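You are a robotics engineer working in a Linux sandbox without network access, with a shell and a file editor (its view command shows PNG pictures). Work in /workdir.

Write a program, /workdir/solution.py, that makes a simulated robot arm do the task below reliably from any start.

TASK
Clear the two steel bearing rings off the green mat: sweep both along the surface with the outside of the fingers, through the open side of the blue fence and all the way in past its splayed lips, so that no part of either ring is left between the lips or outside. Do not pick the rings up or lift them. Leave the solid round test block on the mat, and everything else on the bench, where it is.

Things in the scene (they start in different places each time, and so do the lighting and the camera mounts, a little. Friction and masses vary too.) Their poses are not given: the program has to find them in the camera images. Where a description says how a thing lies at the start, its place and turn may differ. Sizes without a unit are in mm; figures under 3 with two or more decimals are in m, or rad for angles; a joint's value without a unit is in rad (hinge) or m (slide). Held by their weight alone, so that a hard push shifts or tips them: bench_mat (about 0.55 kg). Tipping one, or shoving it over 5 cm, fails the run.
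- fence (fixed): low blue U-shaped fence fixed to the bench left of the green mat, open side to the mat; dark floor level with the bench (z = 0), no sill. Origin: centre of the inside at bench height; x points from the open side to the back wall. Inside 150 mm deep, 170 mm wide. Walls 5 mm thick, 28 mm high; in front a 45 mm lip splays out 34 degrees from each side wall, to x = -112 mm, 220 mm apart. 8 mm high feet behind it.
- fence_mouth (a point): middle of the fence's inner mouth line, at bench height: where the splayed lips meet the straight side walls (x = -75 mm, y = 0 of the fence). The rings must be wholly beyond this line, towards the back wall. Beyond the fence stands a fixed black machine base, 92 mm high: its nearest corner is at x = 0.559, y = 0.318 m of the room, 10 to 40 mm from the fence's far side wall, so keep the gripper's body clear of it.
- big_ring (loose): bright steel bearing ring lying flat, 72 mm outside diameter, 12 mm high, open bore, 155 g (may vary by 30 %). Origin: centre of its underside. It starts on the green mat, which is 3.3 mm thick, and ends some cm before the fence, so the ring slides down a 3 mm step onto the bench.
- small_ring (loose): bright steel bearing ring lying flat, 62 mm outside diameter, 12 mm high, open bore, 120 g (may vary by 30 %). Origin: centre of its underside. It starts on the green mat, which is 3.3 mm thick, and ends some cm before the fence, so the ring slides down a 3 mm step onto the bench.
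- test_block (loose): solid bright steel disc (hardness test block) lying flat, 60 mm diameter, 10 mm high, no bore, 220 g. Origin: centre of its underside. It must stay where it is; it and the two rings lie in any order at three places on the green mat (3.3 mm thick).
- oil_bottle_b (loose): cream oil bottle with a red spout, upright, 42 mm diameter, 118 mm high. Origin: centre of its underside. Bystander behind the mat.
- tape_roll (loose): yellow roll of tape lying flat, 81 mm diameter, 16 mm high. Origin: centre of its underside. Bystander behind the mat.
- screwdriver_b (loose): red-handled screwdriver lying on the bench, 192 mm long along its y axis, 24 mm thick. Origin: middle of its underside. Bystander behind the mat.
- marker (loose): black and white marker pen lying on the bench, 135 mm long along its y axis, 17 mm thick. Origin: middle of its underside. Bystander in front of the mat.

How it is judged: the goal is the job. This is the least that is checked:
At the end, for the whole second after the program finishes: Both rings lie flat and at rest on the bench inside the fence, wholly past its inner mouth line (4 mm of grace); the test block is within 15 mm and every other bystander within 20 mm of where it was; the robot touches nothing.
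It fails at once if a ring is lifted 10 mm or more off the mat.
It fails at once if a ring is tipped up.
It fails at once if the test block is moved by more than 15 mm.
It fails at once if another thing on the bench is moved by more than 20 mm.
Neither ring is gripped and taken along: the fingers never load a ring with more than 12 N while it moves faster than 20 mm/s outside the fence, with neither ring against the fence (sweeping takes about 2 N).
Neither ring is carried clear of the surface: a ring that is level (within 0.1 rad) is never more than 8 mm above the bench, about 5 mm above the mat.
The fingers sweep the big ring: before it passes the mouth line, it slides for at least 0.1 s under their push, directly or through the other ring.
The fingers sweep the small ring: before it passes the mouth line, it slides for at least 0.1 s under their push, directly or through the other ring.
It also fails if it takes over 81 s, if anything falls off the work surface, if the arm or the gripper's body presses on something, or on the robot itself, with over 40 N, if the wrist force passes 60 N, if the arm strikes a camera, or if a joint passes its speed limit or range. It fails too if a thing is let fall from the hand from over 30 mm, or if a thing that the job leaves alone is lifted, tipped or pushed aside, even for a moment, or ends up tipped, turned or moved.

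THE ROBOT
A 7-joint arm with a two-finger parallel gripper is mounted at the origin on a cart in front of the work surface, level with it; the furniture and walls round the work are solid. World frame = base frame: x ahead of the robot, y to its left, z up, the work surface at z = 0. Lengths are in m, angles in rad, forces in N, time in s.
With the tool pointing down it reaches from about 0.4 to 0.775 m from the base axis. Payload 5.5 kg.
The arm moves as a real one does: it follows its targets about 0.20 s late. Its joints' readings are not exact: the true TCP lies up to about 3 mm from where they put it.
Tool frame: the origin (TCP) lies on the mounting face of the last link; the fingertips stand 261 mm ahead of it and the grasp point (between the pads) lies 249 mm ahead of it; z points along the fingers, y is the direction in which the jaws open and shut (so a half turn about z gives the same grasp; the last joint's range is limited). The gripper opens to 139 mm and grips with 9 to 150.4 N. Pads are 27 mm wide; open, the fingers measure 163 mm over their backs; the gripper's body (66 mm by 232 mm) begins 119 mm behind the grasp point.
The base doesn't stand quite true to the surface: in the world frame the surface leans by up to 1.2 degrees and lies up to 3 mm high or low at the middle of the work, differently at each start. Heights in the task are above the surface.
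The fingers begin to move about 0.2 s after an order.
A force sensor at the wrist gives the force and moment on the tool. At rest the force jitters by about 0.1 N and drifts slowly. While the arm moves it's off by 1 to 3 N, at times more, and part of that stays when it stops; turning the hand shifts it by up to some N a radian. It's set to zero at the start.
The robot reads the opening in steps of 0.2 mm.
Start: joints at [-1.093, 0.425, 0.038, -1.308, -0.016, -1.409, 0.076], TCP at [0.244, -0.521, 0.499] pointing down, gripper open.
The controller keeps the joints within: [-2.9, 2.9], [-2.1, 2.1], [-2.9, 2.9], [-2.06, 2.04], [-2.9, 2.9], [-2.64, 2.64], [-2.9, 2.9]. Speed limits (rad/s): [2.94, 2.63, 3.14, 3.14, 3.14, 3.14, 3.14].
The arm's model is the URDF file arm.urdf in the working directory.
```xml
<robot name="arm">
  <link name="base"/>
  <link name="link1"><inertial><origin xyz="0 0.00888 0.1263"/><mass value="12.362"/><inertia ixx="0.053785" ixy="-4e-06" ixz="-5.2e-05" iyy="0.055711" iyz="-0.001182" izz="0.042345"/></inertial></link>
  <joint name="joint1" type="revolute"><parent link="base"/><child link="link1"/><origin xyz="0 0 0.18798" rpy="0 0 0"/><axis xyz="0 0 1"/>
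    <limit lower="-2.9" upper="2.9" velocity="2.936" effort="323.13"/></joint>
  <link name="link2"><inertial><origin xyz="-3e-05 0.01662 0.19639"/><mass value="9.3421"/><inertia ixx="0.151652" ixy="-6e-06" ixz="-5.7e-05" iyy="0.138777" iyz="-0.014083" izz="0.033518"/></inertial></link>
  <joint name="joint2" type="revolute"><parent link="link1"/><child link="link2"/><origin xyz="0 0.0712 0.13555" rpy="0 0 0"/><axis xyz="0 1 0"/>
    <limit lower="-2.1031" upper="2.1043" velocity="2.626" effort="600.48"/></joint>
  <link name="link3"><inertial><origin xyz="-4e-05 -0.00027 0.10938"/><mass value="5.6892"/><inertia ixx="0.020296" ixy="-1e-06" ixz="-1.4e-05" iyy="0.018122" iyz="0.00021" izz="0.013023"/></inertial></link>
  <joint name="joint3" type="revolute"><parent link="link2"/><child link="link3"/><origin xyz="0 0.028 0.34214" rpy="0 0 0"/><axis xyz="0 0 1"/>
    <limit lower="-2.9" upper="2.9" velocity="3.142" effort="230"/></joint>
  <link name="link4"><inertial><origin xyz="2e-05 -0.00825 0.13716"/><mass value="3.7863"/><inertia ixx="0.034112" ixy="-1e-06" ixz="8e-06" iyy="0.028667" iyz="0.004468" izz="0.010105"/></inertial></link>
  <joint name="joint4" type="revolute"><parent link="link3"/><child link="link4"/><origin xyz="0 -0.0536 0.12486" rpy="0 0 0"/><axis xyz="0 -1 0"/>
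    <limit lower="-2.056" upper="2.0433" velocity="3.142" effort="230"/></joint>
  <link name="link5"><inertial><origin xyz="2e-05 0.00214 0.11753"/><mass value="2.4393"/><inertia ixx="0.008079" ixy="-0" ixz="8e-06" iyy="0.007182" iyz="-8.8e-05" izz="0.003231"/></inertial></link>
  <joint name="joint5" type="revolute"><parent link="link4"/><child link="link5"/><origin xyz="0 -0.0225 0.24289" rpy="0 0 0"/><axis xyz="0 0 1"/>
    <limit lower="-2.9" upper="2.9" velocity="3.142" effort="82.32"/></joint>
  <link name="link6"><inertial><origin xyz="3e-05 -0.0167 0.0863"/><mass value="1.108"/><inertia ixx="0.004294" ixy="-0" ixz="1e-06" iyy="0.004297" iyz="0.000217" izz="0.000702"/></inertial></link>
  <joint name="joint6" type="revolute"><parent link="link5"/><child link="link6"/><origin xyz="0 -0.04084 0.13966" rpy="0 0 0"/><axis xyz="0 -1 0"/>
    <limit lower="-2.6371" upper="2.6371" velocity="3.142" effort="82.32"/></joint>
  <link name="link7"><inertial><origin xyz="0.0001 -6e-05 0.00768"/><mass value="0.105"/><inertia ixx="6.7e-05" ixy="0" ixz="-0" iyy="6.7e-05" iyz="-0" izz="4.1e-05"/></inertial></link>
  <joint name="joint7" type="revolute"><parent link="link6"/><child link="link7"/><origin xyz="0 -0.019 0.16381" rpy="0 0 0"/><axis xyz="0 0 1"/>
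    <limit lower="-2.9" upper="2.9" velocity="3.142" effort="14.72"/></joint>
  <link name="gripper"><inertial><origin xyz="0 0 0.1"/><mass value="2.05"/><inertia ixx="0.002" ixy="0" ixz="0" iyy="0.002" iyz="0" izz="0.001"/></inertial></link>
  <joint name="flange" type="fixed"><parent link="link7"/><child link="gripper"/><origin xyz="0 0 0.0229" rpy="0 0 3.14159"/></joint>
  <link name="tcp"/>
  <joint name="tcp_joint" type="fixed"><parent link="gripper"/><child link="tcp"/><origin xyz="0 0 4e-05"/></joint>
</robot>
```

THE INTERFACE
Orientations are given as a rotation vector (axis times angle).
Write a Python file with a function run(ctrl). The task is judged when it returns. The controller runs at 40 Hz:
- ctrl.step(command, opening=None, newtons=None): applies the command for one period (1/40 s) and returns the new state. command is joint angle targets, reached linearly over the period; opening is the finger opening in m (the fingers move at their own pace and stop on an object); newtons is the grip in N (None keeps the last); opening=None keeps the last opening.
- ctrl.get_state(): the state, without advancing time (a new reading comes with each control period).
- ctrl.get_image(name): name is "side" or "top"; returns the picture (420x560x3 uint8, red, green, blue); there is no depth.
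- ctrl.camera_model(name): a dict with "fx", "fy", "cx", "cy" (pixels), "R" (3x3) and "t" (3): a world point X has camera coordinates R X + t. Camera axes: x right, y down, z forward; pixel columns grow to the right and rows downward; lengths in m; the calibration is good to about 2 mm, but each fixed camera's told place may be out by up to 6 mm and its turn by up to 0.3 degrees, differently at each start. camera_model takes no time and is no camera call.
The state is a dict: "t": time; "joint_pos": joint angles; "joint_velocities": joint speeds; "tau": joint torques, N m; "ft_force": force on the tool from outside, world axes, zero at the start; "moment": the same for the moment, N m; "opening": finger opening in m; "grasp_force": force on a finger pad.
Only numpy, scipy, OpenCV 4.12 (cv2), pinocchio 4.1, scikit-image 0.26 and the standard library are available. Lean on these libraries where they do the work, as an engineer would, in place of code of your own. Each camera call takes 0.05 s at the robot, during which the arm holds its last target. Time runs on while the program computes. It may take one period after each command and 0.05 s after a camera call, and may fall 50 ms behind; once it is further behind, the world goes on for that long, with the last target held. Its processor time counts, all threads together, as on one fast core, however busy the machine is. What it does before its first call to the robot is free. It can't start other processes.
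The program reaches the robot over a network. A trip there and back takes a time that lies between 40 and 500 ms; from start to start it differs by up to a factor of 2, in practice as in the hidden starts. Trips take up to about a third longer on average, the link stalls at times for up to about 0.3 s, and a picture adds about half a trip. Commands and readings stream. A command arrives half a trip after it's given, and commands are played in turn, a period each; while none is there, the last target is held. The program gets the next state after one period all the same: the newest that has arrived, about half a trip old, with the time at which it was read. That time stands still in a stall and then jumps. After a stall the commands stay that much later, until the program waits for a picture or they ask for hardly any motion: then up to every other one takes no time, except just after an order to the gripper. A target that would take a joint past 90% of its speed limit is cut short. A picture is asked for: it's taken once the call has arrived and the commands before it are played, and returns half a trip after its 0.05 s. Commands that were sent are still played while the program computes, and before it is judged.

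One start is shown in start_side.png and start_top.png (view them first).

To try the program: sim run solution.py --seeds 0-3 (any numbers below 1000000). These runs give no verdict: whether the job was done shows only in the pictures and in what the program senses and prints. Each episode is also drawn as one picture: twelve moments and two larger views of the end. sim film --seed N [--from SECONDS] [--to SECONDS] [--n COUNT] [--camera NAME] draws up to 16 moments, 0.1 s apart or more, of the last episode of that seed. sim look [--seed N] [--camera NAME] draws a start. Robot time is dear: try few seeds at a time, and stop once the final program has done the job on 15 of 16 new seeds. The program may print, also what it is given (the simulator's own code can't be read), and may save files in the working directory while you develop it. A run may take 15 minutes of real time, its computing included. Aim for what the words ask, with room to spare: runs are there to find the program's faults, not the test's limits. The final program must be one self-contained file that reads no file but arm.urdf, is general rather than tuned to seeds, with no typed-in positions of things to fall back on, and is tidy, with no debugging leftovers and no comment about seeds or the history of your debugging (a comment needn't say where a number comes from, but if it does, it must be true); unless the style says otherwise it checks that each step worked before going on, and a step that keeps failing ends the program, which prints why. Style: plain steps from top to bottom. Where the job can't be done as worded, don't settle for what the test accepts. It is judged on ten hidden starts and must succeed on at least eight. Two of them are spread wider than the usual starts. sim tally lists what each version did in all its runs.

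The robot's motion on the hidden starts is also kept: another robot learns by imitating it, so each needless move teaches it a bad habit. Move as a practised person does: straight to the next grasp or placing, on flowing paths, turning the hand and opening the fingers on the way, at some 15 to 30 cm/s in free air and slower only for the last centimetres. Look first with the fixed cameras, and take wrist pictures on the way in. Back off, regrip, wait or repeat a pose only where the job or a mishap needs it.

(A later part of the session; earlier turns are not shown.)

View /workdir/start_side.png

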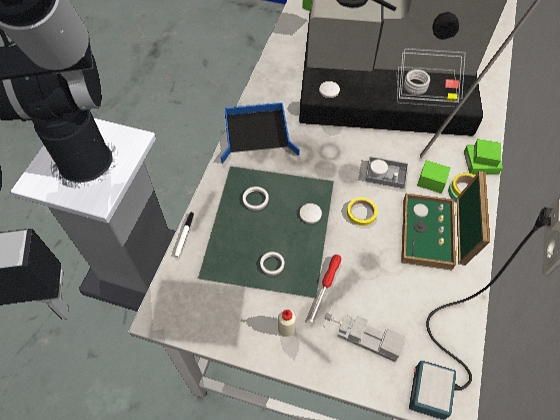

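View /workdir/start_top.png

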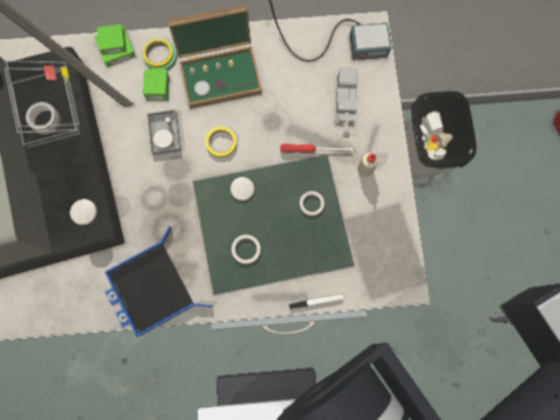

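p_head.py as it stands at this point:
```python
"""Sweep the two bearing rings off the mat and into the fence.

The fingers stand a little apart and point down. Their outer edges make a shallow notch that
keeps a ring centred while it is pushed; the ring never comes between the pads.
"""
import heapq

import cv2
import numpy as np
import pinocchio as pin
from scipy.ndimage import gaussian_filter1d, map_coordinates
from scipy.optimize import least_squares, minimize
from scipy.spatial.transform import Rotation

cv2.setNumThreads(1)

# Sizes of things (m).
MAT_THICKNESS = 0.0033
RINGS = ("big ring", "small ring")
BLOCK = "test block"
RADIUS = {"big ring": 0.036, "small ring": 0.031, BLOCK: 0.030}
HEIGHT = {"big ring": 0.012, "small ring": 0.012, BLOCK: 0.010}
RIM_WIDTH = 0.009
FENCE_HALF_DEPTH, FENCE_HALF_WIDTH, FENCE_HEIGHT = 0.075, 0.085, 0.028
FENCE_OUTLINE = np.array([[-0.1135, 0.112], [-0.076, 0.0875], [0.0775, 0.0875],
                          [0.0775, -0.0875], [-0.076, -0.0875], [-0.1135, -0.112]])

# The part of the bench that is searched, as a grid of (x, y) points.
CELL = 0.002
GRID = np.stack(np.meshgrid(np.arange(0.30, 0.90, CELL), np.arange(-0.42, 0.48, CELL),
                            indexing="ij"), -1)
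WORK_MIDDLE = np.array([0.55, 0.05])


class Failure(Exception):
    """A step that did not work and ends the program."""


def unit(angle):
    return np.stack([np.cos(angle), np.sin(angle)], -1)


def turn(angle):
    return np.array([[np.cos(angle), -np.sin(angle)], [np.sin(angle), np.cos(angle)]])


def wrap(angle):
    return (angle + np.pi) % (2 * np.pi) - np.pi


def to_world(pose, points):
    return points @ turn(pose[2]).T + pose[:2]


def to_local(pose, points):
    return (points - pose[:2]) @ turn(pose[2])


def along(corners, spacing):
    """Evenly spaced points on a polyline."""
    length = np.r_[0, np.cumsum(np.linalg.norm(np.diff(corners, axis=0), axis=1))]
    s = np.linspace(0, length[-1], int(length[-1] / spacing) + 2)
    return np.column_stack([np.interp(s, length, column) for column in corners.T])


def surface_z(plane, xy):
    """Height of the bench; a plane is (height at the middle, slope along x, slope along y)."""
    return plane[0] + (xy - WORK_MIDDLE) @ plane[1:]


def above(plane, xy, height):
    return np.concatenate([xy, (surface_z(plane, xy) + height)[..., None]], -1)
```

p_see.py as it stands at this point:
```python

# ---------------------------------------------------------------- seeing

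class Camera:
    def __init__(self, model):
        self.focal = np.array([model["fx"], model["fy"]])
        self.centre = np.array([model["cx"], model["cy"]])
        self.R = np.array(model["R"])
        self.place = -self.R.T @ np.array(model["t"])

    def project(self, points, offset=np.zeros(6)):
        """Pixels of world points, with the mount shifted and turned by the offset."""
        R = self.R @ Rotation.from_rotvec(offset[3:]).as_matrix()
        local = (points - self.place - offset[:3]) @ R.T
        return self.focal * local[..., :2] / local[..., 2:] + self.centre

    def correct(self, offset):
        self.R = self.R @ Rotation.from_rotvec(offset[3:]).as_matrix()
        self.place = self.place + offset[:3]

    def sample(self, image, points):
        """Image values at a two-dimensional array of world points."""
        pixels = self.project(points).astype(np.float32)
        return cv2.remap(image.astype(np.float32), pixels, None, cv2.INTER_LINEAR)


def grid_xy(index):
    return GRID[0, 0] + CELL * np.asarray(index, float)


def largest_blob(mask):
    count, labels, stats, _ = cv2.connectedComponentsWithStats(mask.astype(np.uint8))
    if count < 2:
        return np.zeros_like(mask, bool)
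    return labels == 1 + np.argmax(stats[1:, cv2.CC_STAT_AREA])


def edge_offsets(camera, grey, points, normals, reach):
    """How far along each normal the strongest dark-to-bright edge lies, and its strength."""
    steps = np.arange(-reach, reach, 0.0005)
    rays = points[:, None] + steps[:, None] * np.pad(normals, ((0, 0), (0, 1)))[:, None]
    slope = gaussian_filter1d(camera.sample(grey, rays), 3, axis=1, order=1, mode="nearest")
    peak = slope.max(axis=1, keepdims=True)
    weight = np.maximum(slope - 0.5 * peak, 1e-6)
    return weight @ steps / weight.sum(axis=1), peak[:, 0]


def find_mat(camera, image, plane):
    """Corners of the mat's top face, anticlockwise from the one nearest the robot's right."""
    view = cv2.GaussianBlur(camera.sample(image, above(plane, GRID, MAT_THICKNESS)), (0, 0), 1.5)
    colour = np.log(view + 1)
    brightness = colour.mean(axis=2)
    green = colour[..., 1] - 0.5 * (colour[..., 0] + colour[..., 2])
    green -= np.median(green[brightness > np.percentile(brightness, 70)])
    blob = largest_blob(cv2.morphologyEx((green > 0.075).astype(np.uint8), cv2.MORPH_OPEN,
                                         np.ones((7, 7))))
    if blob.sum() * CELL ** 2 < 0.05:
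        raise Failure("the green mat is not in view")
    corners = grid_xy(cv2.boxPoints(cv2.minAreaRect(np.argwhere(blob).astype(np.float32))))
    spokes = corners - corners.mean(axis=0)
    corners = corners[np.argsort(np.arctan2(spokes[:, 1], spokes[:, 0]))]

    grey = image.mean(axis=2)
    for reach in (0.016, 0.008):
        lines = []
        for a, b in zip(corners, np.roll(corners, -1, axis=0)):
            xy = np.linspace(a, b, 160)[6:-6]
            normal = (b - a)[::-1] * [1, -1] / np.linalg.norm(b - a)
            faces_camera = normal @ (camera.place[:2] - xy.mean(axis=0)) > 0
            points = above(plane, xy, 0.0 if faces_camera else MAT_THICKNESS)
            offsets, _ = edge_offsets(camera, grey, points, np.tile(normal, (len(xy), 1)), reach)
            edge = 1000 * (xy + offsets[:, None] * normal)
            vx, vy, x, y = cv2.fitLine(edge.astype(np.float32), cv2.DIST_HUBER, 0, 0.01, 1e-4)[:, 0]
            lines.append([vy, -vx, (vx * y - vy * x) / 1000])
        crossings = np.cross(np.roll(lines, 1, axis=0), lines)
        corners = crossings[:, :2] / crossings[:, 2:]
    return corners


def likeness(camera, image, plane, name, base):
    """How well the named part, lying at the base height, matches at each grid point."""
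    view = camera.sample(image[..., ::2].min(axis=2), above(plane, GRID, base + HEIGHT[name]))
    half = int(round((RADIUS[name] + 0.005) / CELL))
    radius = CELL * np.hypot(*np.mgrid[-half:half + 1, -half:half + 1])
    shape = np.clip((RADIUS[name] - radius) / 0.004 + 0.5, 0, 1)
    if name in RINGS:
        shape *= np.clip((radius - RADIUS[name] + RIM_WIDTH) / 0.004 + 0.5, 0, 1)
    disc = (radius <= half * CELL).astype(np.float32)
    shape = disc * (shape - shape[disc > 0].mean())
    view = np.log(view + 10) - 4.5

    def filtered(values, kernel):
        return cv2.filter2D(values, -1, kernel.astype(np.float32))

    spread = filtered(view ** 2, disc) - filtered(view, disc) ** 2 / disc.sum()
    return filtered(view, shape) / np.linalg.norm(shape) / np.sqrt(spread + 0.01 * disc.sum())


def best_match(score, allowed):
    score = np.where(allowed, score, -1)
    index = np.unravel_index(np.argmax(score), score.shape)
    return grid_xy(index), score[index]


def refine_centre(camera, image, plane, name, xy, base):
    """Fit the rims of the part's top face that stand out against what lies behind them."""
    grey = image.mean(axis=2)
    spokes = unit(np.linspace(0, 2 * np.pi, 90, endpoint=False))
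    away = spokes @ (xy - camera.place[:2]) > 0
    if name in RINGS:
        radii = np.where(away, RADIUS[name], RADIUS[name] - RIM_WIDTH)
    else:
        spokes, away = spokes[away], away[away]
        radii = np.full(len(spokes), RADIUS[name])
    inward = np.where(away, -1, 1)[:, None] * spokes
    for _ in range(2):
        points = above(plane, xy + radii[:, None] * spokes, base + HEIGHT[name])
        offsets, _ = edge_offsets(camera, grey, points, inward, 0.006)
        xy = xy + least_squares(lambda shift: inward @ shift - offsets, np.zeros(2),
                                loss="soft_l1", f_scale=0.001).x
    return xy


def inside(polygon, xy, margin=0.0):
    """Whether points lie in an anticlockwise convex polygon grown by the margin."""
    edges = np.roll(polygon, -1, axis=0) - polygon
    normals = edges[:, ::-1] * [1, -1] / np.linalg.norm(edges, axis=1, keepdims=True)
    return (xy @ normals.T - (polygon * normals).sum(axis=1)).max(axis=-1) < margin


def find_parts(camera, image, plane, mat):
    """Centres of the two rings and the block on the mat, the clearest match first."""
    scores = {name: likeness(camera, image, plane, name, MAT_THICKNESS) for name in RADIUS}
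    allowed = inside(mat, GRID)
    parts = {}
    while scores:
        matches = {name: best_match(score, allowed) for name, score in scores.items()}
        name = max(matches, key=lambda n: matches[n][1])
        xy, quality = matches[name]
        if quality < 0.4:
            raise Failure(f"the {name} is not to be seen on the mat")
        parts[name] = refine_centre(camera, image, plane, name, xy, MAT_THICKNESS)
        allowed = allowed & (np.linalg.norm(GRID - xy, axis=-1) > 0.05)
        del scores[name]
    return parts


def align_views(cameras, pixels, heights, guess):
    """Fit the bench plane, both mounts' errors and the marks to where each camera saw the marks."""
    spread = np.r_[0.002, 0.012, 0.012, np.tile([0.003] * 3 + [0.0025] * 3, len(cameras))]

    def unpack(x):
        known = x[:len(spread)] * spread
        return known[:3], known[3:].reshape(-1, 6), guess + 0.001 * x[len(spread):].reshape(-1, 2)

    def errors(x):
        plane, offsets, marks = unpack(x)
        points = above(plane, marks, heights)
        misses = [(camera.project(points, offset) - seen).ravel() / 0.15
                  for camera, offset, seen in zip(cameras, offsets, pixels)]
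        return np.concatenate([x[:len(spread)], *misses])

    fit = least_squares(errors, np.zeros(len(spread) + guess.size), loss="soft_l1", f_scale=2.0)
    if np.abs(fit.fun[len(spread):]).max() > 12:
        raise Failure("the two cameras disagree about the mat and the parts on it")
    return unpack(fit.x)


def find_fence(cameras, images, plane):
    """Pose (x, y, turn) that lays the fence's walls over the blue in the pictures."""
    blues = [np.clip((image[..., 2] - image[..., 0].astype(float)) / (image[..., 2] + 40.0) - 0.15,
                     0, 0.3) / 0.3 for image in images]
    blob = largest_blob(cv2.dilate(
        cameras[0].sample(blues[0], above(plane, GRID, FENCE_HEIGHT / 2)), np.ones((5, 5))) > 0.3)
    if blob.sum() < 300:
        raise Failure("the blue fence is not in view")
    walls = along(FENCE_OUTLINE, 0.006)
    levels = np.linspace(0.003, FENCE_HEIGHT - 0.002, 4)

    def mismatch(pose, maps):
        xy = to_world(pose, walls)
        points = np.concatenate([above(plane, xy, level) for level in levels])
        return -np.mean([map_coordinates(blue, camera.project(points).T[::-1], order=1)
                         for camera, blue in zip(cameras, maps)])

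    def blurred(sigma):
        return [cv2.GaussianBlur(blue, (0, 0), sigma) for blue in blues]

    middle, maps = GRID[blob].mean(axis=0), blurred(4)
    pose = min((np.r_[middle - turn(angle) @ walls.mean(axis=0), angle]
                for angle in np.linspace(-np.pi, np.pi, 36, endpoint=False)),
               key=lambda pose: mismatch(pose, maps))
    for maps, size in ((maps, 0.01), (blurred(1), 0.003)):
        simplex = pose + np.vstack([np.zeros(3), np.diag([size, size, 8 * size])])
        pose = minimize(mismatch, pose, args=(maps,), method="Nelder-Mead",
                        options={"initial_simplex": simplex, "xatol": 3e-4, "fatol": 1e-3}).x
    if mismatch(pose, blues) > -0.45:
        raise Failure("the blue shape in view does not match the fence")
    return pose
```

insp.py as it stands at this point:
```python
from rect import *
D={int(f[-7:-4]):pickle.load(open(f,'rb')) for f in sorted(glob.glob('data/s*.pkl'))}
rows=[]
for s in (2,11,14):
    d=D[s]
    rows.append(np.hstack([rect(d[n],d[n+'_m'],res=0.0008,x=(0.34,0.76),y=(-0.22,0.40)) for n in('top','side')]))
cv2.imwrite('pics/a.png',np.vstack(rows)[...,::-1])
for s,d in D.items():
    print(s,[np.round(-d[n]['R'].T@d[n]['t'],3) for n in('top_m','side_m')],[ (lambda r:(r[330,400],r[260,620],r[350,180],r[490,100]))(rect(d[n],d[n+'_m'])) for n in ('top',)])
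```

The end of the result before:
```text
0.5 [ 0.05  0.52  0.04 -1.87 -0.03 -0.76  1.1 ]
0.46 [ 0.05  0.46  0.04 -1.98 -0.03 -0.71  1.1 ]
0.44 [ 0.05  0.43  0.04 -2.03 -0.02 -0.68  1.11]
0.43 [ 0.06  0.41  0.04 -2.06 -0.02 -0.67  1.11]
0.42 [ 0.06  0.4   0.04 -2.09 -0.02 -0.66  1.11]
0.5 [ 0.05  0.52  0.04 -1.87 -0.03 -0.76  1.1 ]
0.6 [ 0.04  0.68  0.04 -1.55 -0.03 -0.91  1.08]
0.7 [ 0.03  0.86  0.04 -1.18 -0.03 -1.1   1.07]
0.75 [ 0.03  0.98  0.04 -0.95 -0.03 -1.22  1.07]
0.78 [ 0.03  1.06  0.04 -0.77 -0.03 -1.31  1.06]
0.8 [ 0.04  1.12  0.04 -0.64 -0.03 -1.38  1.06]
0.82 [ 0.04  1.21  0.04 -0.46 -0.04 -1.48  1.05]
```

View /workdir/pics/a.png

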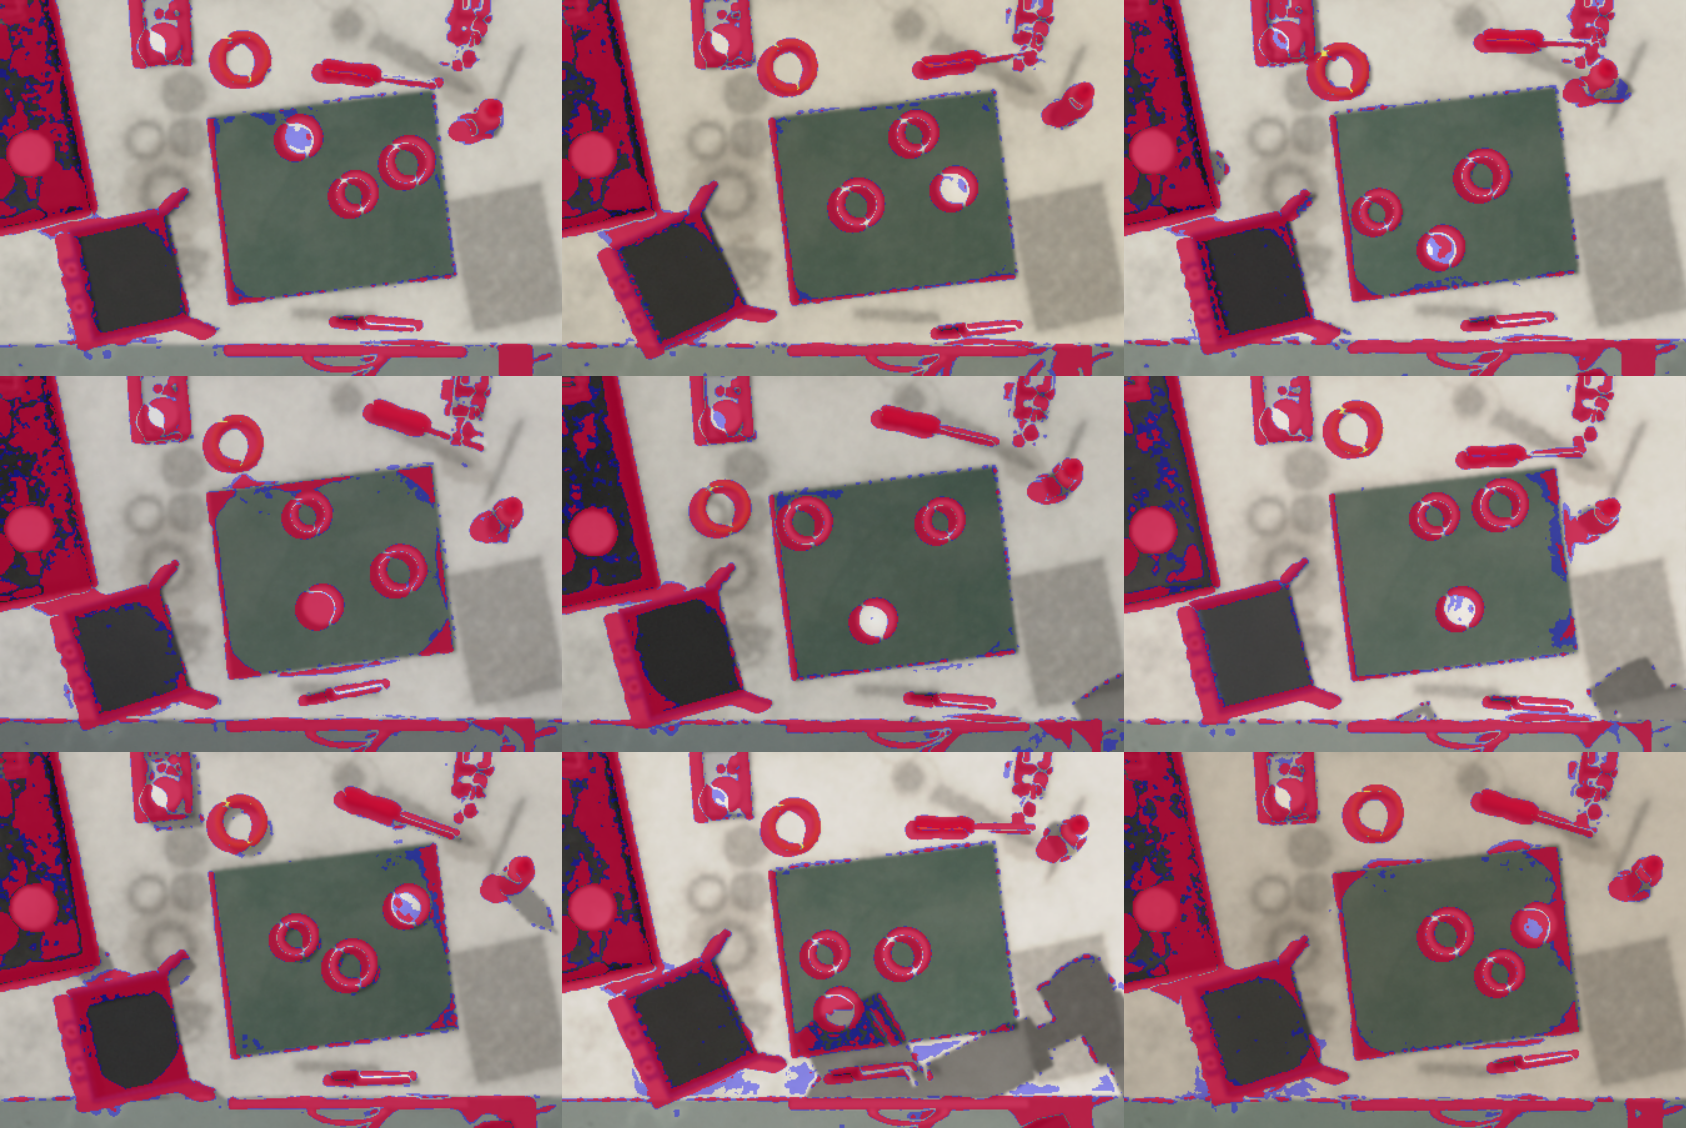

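```bash
cd /workdir; python - <<'E'
h=open('p_head.py').read()
h=h.replace('import heapq\n\n','')
h=h.replace('''The fingers stand a little apart and point down. Their outer edges make a shallow notch that
keeps a ring centred while it is pushed; the ring never comes between the pads.
''','''The fingers point down and stand a little apart, far less than a ring's width. They push the
ring's outer wall with their side edges, which keeps it centred on a curved path without a grip.
''')
h=h.replace('"""\nimport cv2','"""\nimport itertools\n\nimport cv2')
h=h.replace('from scipy.spatial.transform import Rotation\n','from scipy.spatial.transform import Rotation\nfrom scipy.special import comb\nfrom skimage.morphology import remove_small_objects\n')
h=h.replace('import gaussian_filter1d','import distance_transform_edt, gaussian_filter1d')
h=h.replace('''# The part of the bench''','''# The hand (m).
FINGER_LENGTH = 0.261
FINGER_HALF_WIDTH, FINGER_THICKNESS = 0.0135, 0.012
OPENING = 0.028
REACH = (0.44, 0.80)

# Sweeping (m, m/s).
PERIOD = 1 / 40
RUN_UP = 0.018
TIP_OVER_MAT, TIP_OVER_BENCH = 0.003, 0.0045
AIR_SPEED, SWEEP_SPEED, CONTACT_SPEED = 0.28, 0.13, 0.05
ATTEMPTS = 3

# The part of the bench''')
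open('p_head.py','w').write(h)
s=open('p_see.py').read()
s=s.replace('offsets, _ = edge_offsets','offsets = edge_offsets').replace(', and its strength."""','."""').replace('weight.sum(axis=1), peak[:, 0]','weight.sum(axis=1)')
s=s.replace('cv2.DIST_HUBER, 0,','cv2.DIST_L1, 0,') if 0 else s
a=s.index('def likeness');b=s.index('def refine_centre')
s=s[:a]+'''def match_part(camera, image, plane, name, base, allowed):
    """The allowed grid point that looks most like the part lying at the base height; its score."""
    half = int(round((RADIUS[name] + 0.005) / CELL))
    radius = CELL * np.hypot(*np.mgrid[-half:half + 1, -half:half + 1])
    shape = np.clip((RADIUS[name] - radius) / 0.004 + 0.5, 0, 1)
    if name in RINGS:
        shape *= np.clip((radius - RADIUS[name] + RIM_WIDTH) / 0.004 + 0.5, 0, 1)
    disc = (radius <= half * CELL).astype(np.float32)
    shape = disc * (shape - shape[disc > 0].mean())

    cells = np.argwhere(allowed)
    window = tuple(slice(max(low - half, 0), high + half + 1)
                   for low, high in zip(cells.min(axis=0), cells.max(axis=0)))
    points = above(plane, GRID[window], base + HEIGHT[name])
    view = np.log(camera.sample(np.minimum(image[..., 0], image[..., 2]), points) + 10)
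    view -= view.mean()

    def filtered(values, kernel):
        return cv2.filter2D(values, -1, kernel.astype(np.float32))

    spread = filtered(view ** 2, disc) - filtered(view, disc) ** 2 / disc.sum()
    score = filtered(view, shape) / np.linalg.norm(shape) / np.sqrt(spread + 0.01 * disc.sum())
    score = score[allowed[window]]
    return GRID[allowed][np.argmax(score)], score.max()


'''+s[b:]
a=s.index('def inside');b=s.index('def align_views')
s=s[:a]+'''def outside_by(polygon, xy):
    """How far points lie beyond the sides of an anticlockwise convex polygon (negative inside)."""
    edges = np.roll(polygon, -1, axis=0) - polygon
    normals = edges[:, ::-1] * [1, -1] / np.linalg.norm(edges, axis=1, keepdims=True)
    return np.max([xy @ normal - corner @ normal for corner, normal in zip(polygon, normals)], 0)


def distance_to(xy):
    return np.hypot(GRID[..., 0] - xy[0], GRID[..., 1] - xy[1])


def find_parts(camera, image, plane, allowed):
    """Rough centres of the two rings and the block, taking the clearest match first."""
    parts = {}
    while len(parts) < len(RADIUS):
        matches = {name: match_part(camera, image, plane, name, MAT_THICKNESS, allowed)
                   for name in RADIUS if name not in parts}
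        name = max(matches, key=lambda n: matches[n][1])
        parts[name], score = matches[name]
        if score < MATCH:
            raise Failure(f"the {name} is not to be seen")
        allowed = allowed & (distance_to(parts[name]) > 0.05)
    return parts


'''+s[b:]
s=s.replace('.ravel() / 0.15','.ravel() / 0.1').replace("np.abs(fit.fun[len(spread):]).max() > 12","np.median(np.abs(fit.fun[len(spread):])) > 5")
s+='''
def find_clutter(cameras, images, plane, mat, fence):
    """Grid cells round the mat where the two views differ, because something stands there."""
    top, side = (np.log(20 + cv2.GaussianBlur(camera.sample(image, above(plane, GRID, 0.0)),
                                              (0, 0), blur))
                 for camera, image, blur in zip(cameras, images, (0.8, 1.4)))
    beyond_mat = outside_by(mat, GRID)
    flat = (beyond_mat < 0.06) & (np.abs(beyond_mat) > 0.01)
    differs = np.zeros(flat.shape, bool)
    for channel in range(3):
        tones = [np.percentile(view[flat, channel], (30, 85)) for view in (side, top)]
        toned = np.polyval(np.polyfit(*tones, 1), side[..., channel])
        differs |= np.abs(top[..., channel] - toned) > 0.1
    round_fence = to_world(fence, np.array([[-0.13, -0.135], [0.13, -0.135], [0.13, 0.135],
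                                            [-0.13, 0.135]]))
    differs &= (beyond_mat > 0.008) & (outside_by(round_fence, GRID) > 0)
    solid = cv2.morphologyEx(differs.astype(np.uint8), cv2.MORPH_CLOSE, np.ones((3, 3)))
    return remove_small_objects(solid > 0, max_size=60)


class Scene:
    """What the two fixed cameras show before the arm moves."""

    def __init__(self, ctrl):
        self.cameras = [Camera(ctrl.camera_model(name)) for name in CAMERAS]
        images = [ctrl.get_image(name) for name in CAMERAS]
        level = np.zeros(3)
        mats = [find_mat(camera, image, level) for camera, image in zip(self.cameras, images)]
        rough = find_parts(self.cameras[0], images[0], level, outside_by(mats[0], GRID) < 0)

        heights = MAT_THICKNESS + np.r_[np.zeros(4), [HEIGHT[name] for name in rough]]
        pixels = []
        for camera, image, mat in zip(self.cameras, images, mats):
            shift = (mat - mats[0]).mean(axis=0)
            marks = np.vstack([mat, *(refine_centre(camera, image, level, name, xy + shift)
                                      for name, xy in rough.items())])
            pixels.append(camera.project(above(level, marks, heights)))
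        self.plane, offsets, marks = align_views(self.cameras, pixels, heights, marks)
        for camera, offset in zip(self.cameras, offsets):
            camera.correct(offset)

        self.mat = marks[:4]
        self.parts = {name: refine_centre(self.cameras[0], images[0], self.plane, name, xy)
                      for name, xy in zip(rough, marks[4:])}
        self.fence = find_fence(self.cameras, images, self.plane)
        self.clutter = find_clutter(self.cameras, images, self.plane, self.mat, self.fence)

    def fenced(self, name):
        """Whether the ring lies wholly past the mouth line, with a little to spare."""
        x, y = to_local(self.fence, self.parts[name])
        return (RADIUS[name] + 0.004 - FENCE_HALF_DEPTH < x < FENCE_HALF_DEPTH
                and abs(y) < FENCE_HALF_WIDTH)

    def confirm(self, image, name, xy):
        """Whether the side picture shows the ring near the place; if so, note where."""
        xy, score = match_part(self.cameras[1], image, self.plane, name, 0.0,
                               distance_to(xy) < 0.015)
        print("  confirm", name, round(score, 2), np.round(1000 * to_local(self.fence, xy))) #DEBUG
        if score > MATCH:
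            self.parts[name] = xy
        return score > MATCH

    def look_again(self, ctrl):
        """Find the three parts afresh, on the mat, in the fence or on the way between."""
        outline = np.vstack([self.mat, to_world(self.fence, FENCE_OUTLINE)]).astype(np.float32)
        allowed = outside_by(cv2.convexHull(outline)[:, 0], GRID) < 0
        self.parts = find_parts(self.cameras[0], ctrl.get_image(CAMERAS[0]), self.plane, allowed)

'''
s=s.replace('def refine_centre(camera, image, plane, name, xy, base):','def refine_centre(camera, image, plane, name, xy):').replace('spokes, base + HEIGHT[name])','spokes, MAT_THICKNESS + HEIGHT[name])')
open('p_see.py','w').write(s)
h=open('p_head.py').read()
h=h.replace('WORK_MIDDLE = np.array([0.55, 0.05])\n','WORK_MIDDLE = np.array([0.55, 0.05])\nCAMERAS = ("top", "side")\nMATCH = 0.4  # least correlation with its template at which a part counts as seen\n')
open('p_head.py','w').write(h)
E
cat > p_plan.py <<'E'

# ---------------------------------------------------------------- planning

def push_offset(name):
    """From the middle of the fingers to the centre of a ring that rests against both."""
    return FINGER_HALF_WIDTH + np.sqrt(RADIUS[name] ** 2 - (OPENING / 2) ** 2)


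def footprint(hand, heading):
    """Six points round the fingertips, for hand positions and unit headings."""
    across = heading[..., ::-1] * [-1, 1]
    return np.stack([hand + a * FINGER_HALF_WIDTH * heading
                     + b * (OPENING / 2 + FINGER_THICKNESS) * across
                     for a in (-1, 1) for b in (-1, 0, 1)])


def bezier(controls, count):
    """Points and unit tangents of Bezier curves."""
    def basis(degree):
        u, k = np.linspace(0, 1, count)[:, None], np.arange(degree + 1)
        return comb(degree, k) * u ** k * (1 - u) ** (degree - k)

    degree = controls.shape[-2] - 1
    tangents = basis(degree - 1) @ np.diff(controls, axis=-2)
    return basis(degree) @ controls, tangents / np.linalg.norm(tangents, axis=-1, keepdims=True)


def berth(fence, name, side, deep):
    """Where a ring is to end: to one side, and either near the back wall or near the mouth."""
    depth = FENCE_HALF_DEPTH - RADIUS[name]
    x = depth - 0.021 if deep else 0.025 - depth
    return to_world(fence, np.array([x, side * (FENCE_HALF_WIDTH - RADIUS[name] - 0.018)]))


def room_map(scene):
    """Distance from each grid point to the nearest thing that must not be touched."""
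    walls = np.zeros_like(scene.clutter)
    cells = np.rint((to_world(scene.fence, along(FENCE_OUTLINE, 0.001)) - GRID[0, 0]) / CELL)
    walls[tuple(cells.astype(int).T)] = True
    return np.min([CELL * distance_transform_edt(~walls) - 0.002,
                   CELL * distance_transform_edt(~scene.clutter),
                   distance_to(scene.parts[BLOCK]) - RADIUS[BLOCK] - 0.004], axis=0)


class Sweep:
    """A smooth path for one ring, short and with room for the ring and the fingers behind it."""

    def __init__(self, scene, room, name, goal, other_xy, touch):
        self.scene, self.name, self.goal, self.touch = scene, name, goal, touch
        self.start = scene.parts[name]
        other = RINGS[1 - RINGS.index(name)]
        in_fence = to_local(scene.fence, other_xy)[0] > -FENCE_HALF_DEPTH
        may_brush = 0.010 if in_fence else 0.0
        self.room = np.minimum(room, distance_to(other_xy) - RADIUS[other] + may_brush)
        shapes = np.array(list(itertools.product(np.linspace(-1.8, 1.8, 13), (0.15, 0.35),
                                                 np.linspace(-0.7, 0.7, 7), (0.2, 0.4), (0.0,))))
        costs, _ = self.judge(shapes)
        self.shape, self.cost = shapes[np.argmin(costs)], costs.min()

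    def polish(self):
        """Refine the shape by a shrinking pattern search."""
        pattern = np.array(list(itertools.product((-1, 0, 1), repeat=5)))
        for size in (1, 1, 0.5, 0.25):
            shapes = self.shape + size * pattern * [0.15, 0.05, 0.1, 0.06, 0.15]
            shapes[:, [1, 3]] = np.maximum(shapes[:, [1, 3]], 0.08)
            costs, gaps = self.judge(shapes)
            best = np.argmin(costs)
            self.shape, self.cost, self.gap = shapes[best], costs[best], gaps[best]

    def curves(self, shapes, count):
        """A shape is (start angle, start handle, sideways bulge, end handle, end angle)."""
        chord = self.goal - self.start
        length, bearing = np.linalg.norm(chord), np.arctan2(chord[1], chord[0])
        first = self.start + length * shapes[:, 1:2] * unit(bearing + shapes[:, 0])
        last = self.goal - length * shapes[:, 3:4] * unit(self.scene.fence[2] + shapes[:, 4])
        middle = (first + last) / 2 + length * shapes[:, 2:3] * unit(bearing + np.pi / 2)
        controls = np.broadcast_arrays(self.start, first, middle, last, self.goal)
        return bezier(np.stack(controls, axis=1), count)

    def hand_path(self, ring, heading):
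        """Hand positions and headings, beginning with the place where the fingers come down."""
        hand = ring - push_offset(self.name) * heading
        return (np.concatenate([hand[:, :1] - RUN_UP * heading[:, :1], hand], axis=1),
                np.concatenate([heading[:, :1], heading], axis=1))

    def room_at(self, xy):
        return map_coordinates(self.room, np.moveaxis((xy - GRID[0, 0]) / CELL, -1, 0), order=1)

    def judge(self, shapes):
        """Cost and least gap of each shape."""
        ring, heading = self.curves(shapes, 32)
        steps = np.linalg.norm(np.diff(ring, axis=1), axis=-1)
        turns = np.arccos(np.clip((heading[:, 1:] * heading[:, :-1]).sum(axis=-1), -1, 1))
        cost = steps.sum(axis=1) + 0.003 * (turns ** 2 / steps).sum(axis=1)
        cost += 0.02 * np.maximum((turns / steps).max(axis=1) - 20, 0)

        hand, heading = self.hand_path(ring, heading)
        tips = footprint(hand, heading)
        ring_gap = self.room_at(ring) - RADIUS[self.name]
        ring_gap += np.maximum(0.012 - ring_gap[:, :1], 0) * np.exp(-np.arange(32) / 2)
        tip_gap = self.room_at(tips).min(axis=0)
        reach = np.linalg.norm(hand, axis=-1)
        reach_gap = 0.015 + np.minimum(reach - REACH[0], REACH[1] - reach)
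        gaps = np.concatenate([ring_gap, tip_gap, reach_gap], axis=1)
        cost += 10 * (np.maximum(0.025 - gaps, 0) ** 2).sum(axis=1)
        cost += 60 * np.maximum(0.013 - gaps.min(axis=1), 0)
        if self.touch:
            # It must be plain whether the fingers come down on the mat or on the bench.
            doubt = 0.01 - np.abs(outside_by(self.scene.mat, tips[:, :, 0]).min(axis=0))
            cost += 30 * np.maximum(doubt, 0)
        return cost, gaps.min(axis=1)

    def track(self):
        """Rows of (x, y, height over the bench, heading) for the fingertips."""
        hand, heading = (a[0] for a in self.hand_path(*self.curves(self.shape[None], 200)))
        past_mat = outside_by(self.scene.mat, footprint(hand, heading)).min(axis=0)
        past_mat = np.minimum.accumulate(past_mat[::-1])[::-1]
        height = np.interp(past_mat, (0.008, 0.025), (MAT_THICKNESS + TIP_OVER_MAT, TIP_OVER_BENCH))
        return np.column_stack([hand, height, np.unwrap(np.arctan2(heading[:, 1], heading[:, 0]))])


def plan_sweeps(scene, touch):
    """The best order, berths and paths for the rings that are not yet in the fence."""
    room = room_map(scene)
    left = [name for name in RINGS if not scene.fenced(name)]
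    options = []
    for name, side in itertools.product(left, (-1, 1)):
        other = RINGS[1 - RINGS.index(name)]
        goal = berth(scene.fence, name, side, deep=other in left)
        options.append([Sweep(scene, room, name, goal, scene.parts[other], touch)])
        if other in left:
            other_goal = berth(scene.fence, other, -side, deep=False)
            options[-1].append(Sweep(scene, room, other, other_goal, goal, False))

    def total(option):
        return sum(sweep.cost for sweep in option)

    for option in sorted(options, key=total):
        for sweep in option:
            sweep.polish()
        if min(sweep.gap for sweep in option) > 0.011:
            return option
    option = min(options, key=total)
    if min(sweep.gap for sweep in option) < 0.003:
        raise Failure("there is no clear way to sweep the rings into the fence")
    return option

E
cat > p_move.py <<'E'

# ---------------------------------------------------------------- moving

def rounded(corners, radius):
    """A polyline of (x, y, z, yaw) with its corners smoothed and its ends kept."""
    scale = np.array([1, 1, 1, 0.02])
    points = along(np.array(corners) * scale, 0.001)
    pad = int(4 * radius / 0.001) + 1
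    points = np.pad(points, ((pad, pad), (0, 0)), "reflect", reflect_type="odd")
    return gaussian_filter1d(points, radius / 0.001, axis=0)[pad:-pad] / scale


def timed(path, limit, acceleration):
    """One pose per period along a path, from rest to rest, under the speed limit(s)."""
    moves = np.diff(path, axis=0)
    steps = np.hypot(np.linalg.norm(moves[:, :3], axis=1), 0.07 * moves[:, 3]) + 1e-9
    bend = np.linalg.norm(np.diff(moves[:, :3] / steps[:, None], axis=0), axis=1) / steps[1:]
    speed = np.minimum(limit, np.r_[0, np.sqrt(2 * acceleration / (bend + 1e-6)), 0])
    s = np.r_[0, np.cumsum(steps)]
    gain = 2 * acceleration * s
    rising = np.minimum.accumulate(speed ** 2 - gain) + gain
    falling = np.minimum.accumulate((speed ** 2 + gain)[::-1])[::-1] - gain
    speed = np.sqrt(np.maximum(np.minimum(rising, falling), 0))
    t = np.r_[0, np.cumsum(2 * steps / (speed[1:] + speed[:-1]))]
    ticks = np.arange(-3 * PERIOD, t[-1] + 4 * PERIOD, PERIOD)
    s_ticks = gaussian_filter1d(np.interp(ticks, t, s), 1.5, mode="nearest", truncate=2)
    return np.column_stack([np.interp(s_ticks, s, column) for column in path.T])


class Arm:
    """Moves the fingertips, pointing down, through poses (x, y, z, yaw)."""

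    def __init__(self, ctrl, model):
        self.ctrl, self.model, self.data = ctrl, model, model.createData()
        self.frame = model.getFrameId("tcp")
        self.state = ctrl.get_state()
        self.q = np.array(self.state["joint_pos"])
        self.pose = self.measured()

    def placement(self, q):
        pin.framesForwardKinematics(self.model, self.data, q)
        return self.data.oMf[self.frame]

    def measured(self):
        tool = self.placement(np.array(self.state["joint_pos"]))
        R = tool.rotation
        return np.r_[tool.translation + FINGER_LENGTH * R[:, 2], np.arctan2(R[1, 0], R[0, 0])]

    def force(self):
        return np.array(self.state["ft_force"])

    def command(self, pose):
        """Send the pose for one period. The third joint stays put, which keeps the elbow up."""
        R = pin.rpy.rpyToMatrix(np.pi, 0, pose[3])
        q, used = self.q.copy(), [0, 1, 3, 4, 5, 6]
        for _ in range(3):
            J = pin.computeFrameJacobian(self.model, self.data, q, self.frame,
                                         pin.LOCAL_WORLD_ALIGNED)
            tool = self.placement(q)
            error = np.r_[pose[:3] + [0, 0, FINGER_LENGTH] - tool.translation,
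                          pin.log3(R @ tool.rotation.T)]
            q[used] += np.linalg.solve(J[:, used], error)
        if np.any(q < self.model.lowerPositionLimit) or np.any(q > self.model.upperPositionLimit):
            raise Failure("the path leaves the range of a joint")
        self.q, self.pose = q, pose
        self.state = self.ctrl.step(q, OPENING)
        LOG.append(np.r_[self.state["t"], pose, self.measured(), self.force(), self.state["opening"]]) #DEBUG

    def travel(self, *corners, radius=0.015):
        """Move through free air by way of the corners."""
        for pose in timed(rounded([self.pose, *corners], radius), AIR_SPEED, 0.7):
            self.command(pose)

    def yaws_for(self, track):
        """The track's headings plus the half turns that suit the last joint best."""
        def last_joint(xy, yaw):
            swing = np.arctan2(xy[:, 1], xy[:, 0]) - np.arctan2(self.pose[1], self.pose[0])
            return self.q[6] + swing - (yaw - self.pose[3])

        def cost(yaw):
            joint = last_joint(track[:, :2], yaw)
            return abs(yaw[0] - self.pose[3]) + 100 * max(np.abs(joint).max() - 2.75, 0)

        return min((track[:, 3] + half_turns * np.pi for half_turns in range(-3, 4)), key=cost)

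    def touch_down(self, lowest):
        """Creep down until the fingertips touch; return the height read there.

        The target never leads the newest reading by more than about a millimetre, which bounds
        the force however late the readings are.
        """
        readings = []
        for _ in range(int(15 / PERIOD)):
            z, force = self.measured()[2], self.force()[2]
            readings.append(force)
            if force - np.median(readings) > 4.5:
                return z
            if z < lowest:
                break
            pose = self.pose.copy()
            pose[2] = np.clip(z - 0.0012, pose[2] - 0.008 * PERIOD, pose[2])
            self.command(pose)
        raise Failure("the fingers did not find the surface where the cameras show it")

    def push(self, path):
        """Follow a sweep, rising a little if the fingertips drag. False if something blocks it."""
        path = along(np.array(path) * [1, 1, 1, 0.02], 0.001) / [1, 1, 1, 0.02]
        gone = np.linalg.norm(path[:, :2] - path[0, :2], axis=1)
        limit = np.interp(gone, (RUN_UP + 0.005, RUN_UP + 0.03), (CONTACT_SPEED, SWEEP_SPEED))
        lift, wanted, calm_until = 0.0, 0.0, 1.2
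        for tick, pose in enumerate(timed(path, limit, 0.35)):
            force = self.force() - self.rest_force
            if tick * PERIOD > calm_until and force[2] > 6:
                wanted, calm_until = min(wanted + 0.0015, 0.0045), tick * PERIOD + 0.8
                print("  drag", self.state["t"], force) #DEBUG
            if np.linalg.norm(force[:2]) > 25:
                return False
            lift = min(wanted, lift + 0.0003)
            self.command(pose + [0, 0, lift, 0])
        return True


# ---------------------------------------------------------------- the job

# Touches read the bench a little higher than the cameras do, and more so at longer reach.
TOUCH_BIAS = np.array([0.0033, 0.004, 0.002])


def backed_off(pose, heading, distance, rise):
    return pose + np.r_[-distance * unit(heading), rise, 0]


def clear_mat(ctrl, model):
    scene = Scene(ctrl)
    arm = Arm(ctrl, model)
    bench = scene.plane + TOUCH_BIAS
    touched, exit_path, misses = False, [], 0
    sweeps = plan_sweeps(scene, touch=True)

    while sweeps:
        sweep = sweeps.pop(0)
        track = sweep.track()
        start, heading = track[0, :2], track[-1, 3]
        path = np.column_stack([above(bench, track[:, :2], track[:, 2]), arm.yaws_for(track)])

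        # Come down behind the ring. The first time, touch the surface to learn its height.
        cruise = path[0] + [0, 0, 0.05 if exit_path else 0.16, 0]
        radius = 0.012 if exit_path else 0.03
        if touched:
            arm.travel(*exit_path, cruise, path[0], radius=radius)
            arm.rest_force = arm.force()
        else:
            tips = footprint(start, unit(track[0, 3]))
            base = MAT_THICKNESS if outside_by(scene.mat, tips).min() < 0 else 0.0
            expected = surface_z(bench, start) + base
            arm.travel(cruise, np.r_[start, expected + 0.007, path[0, 3]], radius=radius)
            arm.rest_force = arm.force()
            error = arm.touch_down(expected - 0.012) - expected
            print("  touch", round(1000 * error, 1), arm.state["t"], base) #DEBUG
            bench[0] += error
            path[:, 2] += error
            touched = True
        # Sweep it in, and look whether it arrived.
        first = [arm.pose] if arm.pose[2] < path[0, 2] - 1e-4 else []
        arrived = arm.push(rounded([*first, *path], 0.002))
        image = ctrl.get_image("side")
        IMS.append(image) #DEBUG
        arrived = arrived and scene.confirm(image, sweep.name, sweep.goal) and scene.fenced(sweep.name)
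        exit_path = [backed_off(arm.pose, heading, 0.012, 0.006), backed_off(arm.pose, heading, 0.03, 0.05)]
        print("  goal", np.round(1000 * to_local(scene.fence, sweep.goal)), arrived, round(1000*sweep.gap), arm.state["t"]) #DEBUG
    arm.travel(exit_path[0], backed_off(arm.pose, heading, 0.03, 0.15), radius=0.012)
    image = ctrl.get_image("side")
    IMS.append(image) #DEBUG
    for name in RINGS: scene.confirm(image, name, scene.parts[name])
    return scene


def run(ctrl):
    model = pin.buildModelFromUrdf("arm.urdf")
    try:
        clear_mat(ctrl, model)
    except Failure as failure:
        print(f"Stopped: {failure}.")
    import pickle, hashlib; f = f"/workdir/data/run_{hashlib.md5(IMS[0].tobytes()).hexdigest()[:6]}.pkl"; pickle.dump((np.array(LOG), IMS), open(f, "wb")); print(f) #DEBUG
LOG = []; IMS = [] #DEBUG
E
cat > t_plan.py <<'E'
import pickle,glob,time,sys
exec(open('p_head.py').read()+open('p_see.py').read()+open('p_plan.py').read())
np.set_printoptions(precision=2,suppress=True,linewidth=170)
class C:
    def __init__(s,d):s.d=d
    def get_image(s,n):return s.d[n]
    def camera_model(s,n):return s.d[n+'_m']
def draw(sc,sw,im):
    v=sc.cameras[0].sample(im,above(sc.plane,GRID,0.01)).astype('uint8').copy();px=lambda p:((p-GRID[0,0])/CELL*16)[...,::-1].astype(np.int32)
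    v[sc.clutter]=v[sc.clutter]//2+np.array([120,0,120],'uint8')
    for s,c in zip(sw,[(255,0,0),(0,255,255)]):
        r,h=s.curves(s.shape[None],12)
        for p in r[0]:cv2.circle(v,tuple(px(p).tolist()),int(RADIUS[s.name]/CELL*16),c,1,16,4)
        t=s.track();cv2.polylines(v,[px(t[:,:2])],False,(255,255,0),1,16,4)
        cv2.polylines(v,[px(footprint(t[0,:2],unit(t[0,3]))[[0,2,5,3]])],True,(255,255,0),1,16,4)
    return v[::-1,::-1][30:,40:420]
if __name__=='__main__':
  T=[]
  for f in sorted(glob.glob('data/s*.pkl')):
    d=pickle.load(open(f,'rb'));t=time.process_time()
    sc=Scene(C(d));t1=time.process_time();sw=plan_sweeps(sc,True)
    print(f[-7:-4],f"{t1-t:.2f} {time.process_time()-t1:.2f}",sc.plane*1000,[(s.name,round(s.cost,2).item(),round(s.gap*1000)) for s in sw])
    T.append(draw(sc,sw,d['top']))
  cv2.imwrite('pics/a.png',np.vstack([np.hstack(T[i:i+4]) for i in range(0,20,4)])[...,::-1])
E
OMP_NUM_THREADS=1 python t_plan.py
```

View /workdir/pics/a.png

```text
000 1.00 0.15 [ 0.31 -2.79  8.94] [('small ring', 0.43, 14), ('big ring', 0.48, 15)]
001 0.78 0.15 [ -0.81 -21.88  -2.61] [('big ring', 0.32, 18), ('small ring', 0.42, 18)]
002 0.73 0.15 [ 0.15  5.33 10.8 ] [('small ring', 0.26, 18), ('big ring', 0.39, 17)]
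003 0.72 0.13 [-0.29 16.39 -2.89] [('big ring', 0.35, 18), ('small ring', 0.45, 17)]
004 0.70 0.16 [ -0.33 -13.71  -4.85] [('big ring', 0.26, 17), ('small ring', 0.32, 16)]
005 0.71 0.14 [ 0.09 -0.86 13.07] [('small ring', 0.3, 18), ('big ring', 0.35, 18)]
006 0.73 0.14 [  0.09 -14.76  -3.05] [('small ring', 0.4, 18), ('big ring', 0.48, 14)]
007 0.70 0.14 [ 0.32  7.26 11.92] [('big ring', 0.32, 18), ('small ring', 0.44, 17)]
008 0.73 0.15 [ -0.3  -11.54  -6.18] [('small ring', 0.32, 18), ('big ring', 0.41, 14)]
009 0.72 0.13 [  0.21 -14.15  -5.81] [('big ring', 0.36, 13), ('small ring', 0.4, 17)]
010 0.74 0.15 [  0.5  -16.36   6.38] [('small ring', 0.4, 15), ('big ring', 0.44, 15)]
011 0.73 0.14 [-0.58  7.59 -8.26] [('big ring', 0.4, 16), ('small ring', 0.29, 17)]
012 0.75 0.15 [  0.07   9.38 -12.02] [('big ring', 0.36, 18), ('small ring', 0.24, 18)]
013 0.75 0.15 [  0.21 -13.85   2.58] [('big ring', 0.28, 18), ('small ring', 0.4, 18)]
014 0.72 0.14 [ -0.79   6.63 -12.89] [('small ring', 0.28, 15), ('big ring', 0.36, 18)]
015 0.72 0.15 [-0.23 -0.04 10.18] [('big ring', 0.37, 18), ('small ring', 0.22, 18)]
016 0.74 0.14 [ -0.1   -3.35 -12.83] [('big ring', 0.37, 17), ('small ring', 0.28, 15)]
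017 0.74 0.14 [-0.73  2.52  9.42] [('big ring', 0.35, 17), ('small ring', 0.38, 14)]
018 0.73 0.13 [ 0.14 13.58  0.04] [('big ring', 0.43, 13), ('small ring', 0.22, 17)]
019 0.68 0.13 [-0.55  9.17  5.83] [('small ring', 0.28, 18), ('big ring', 0.37, 18)]
```

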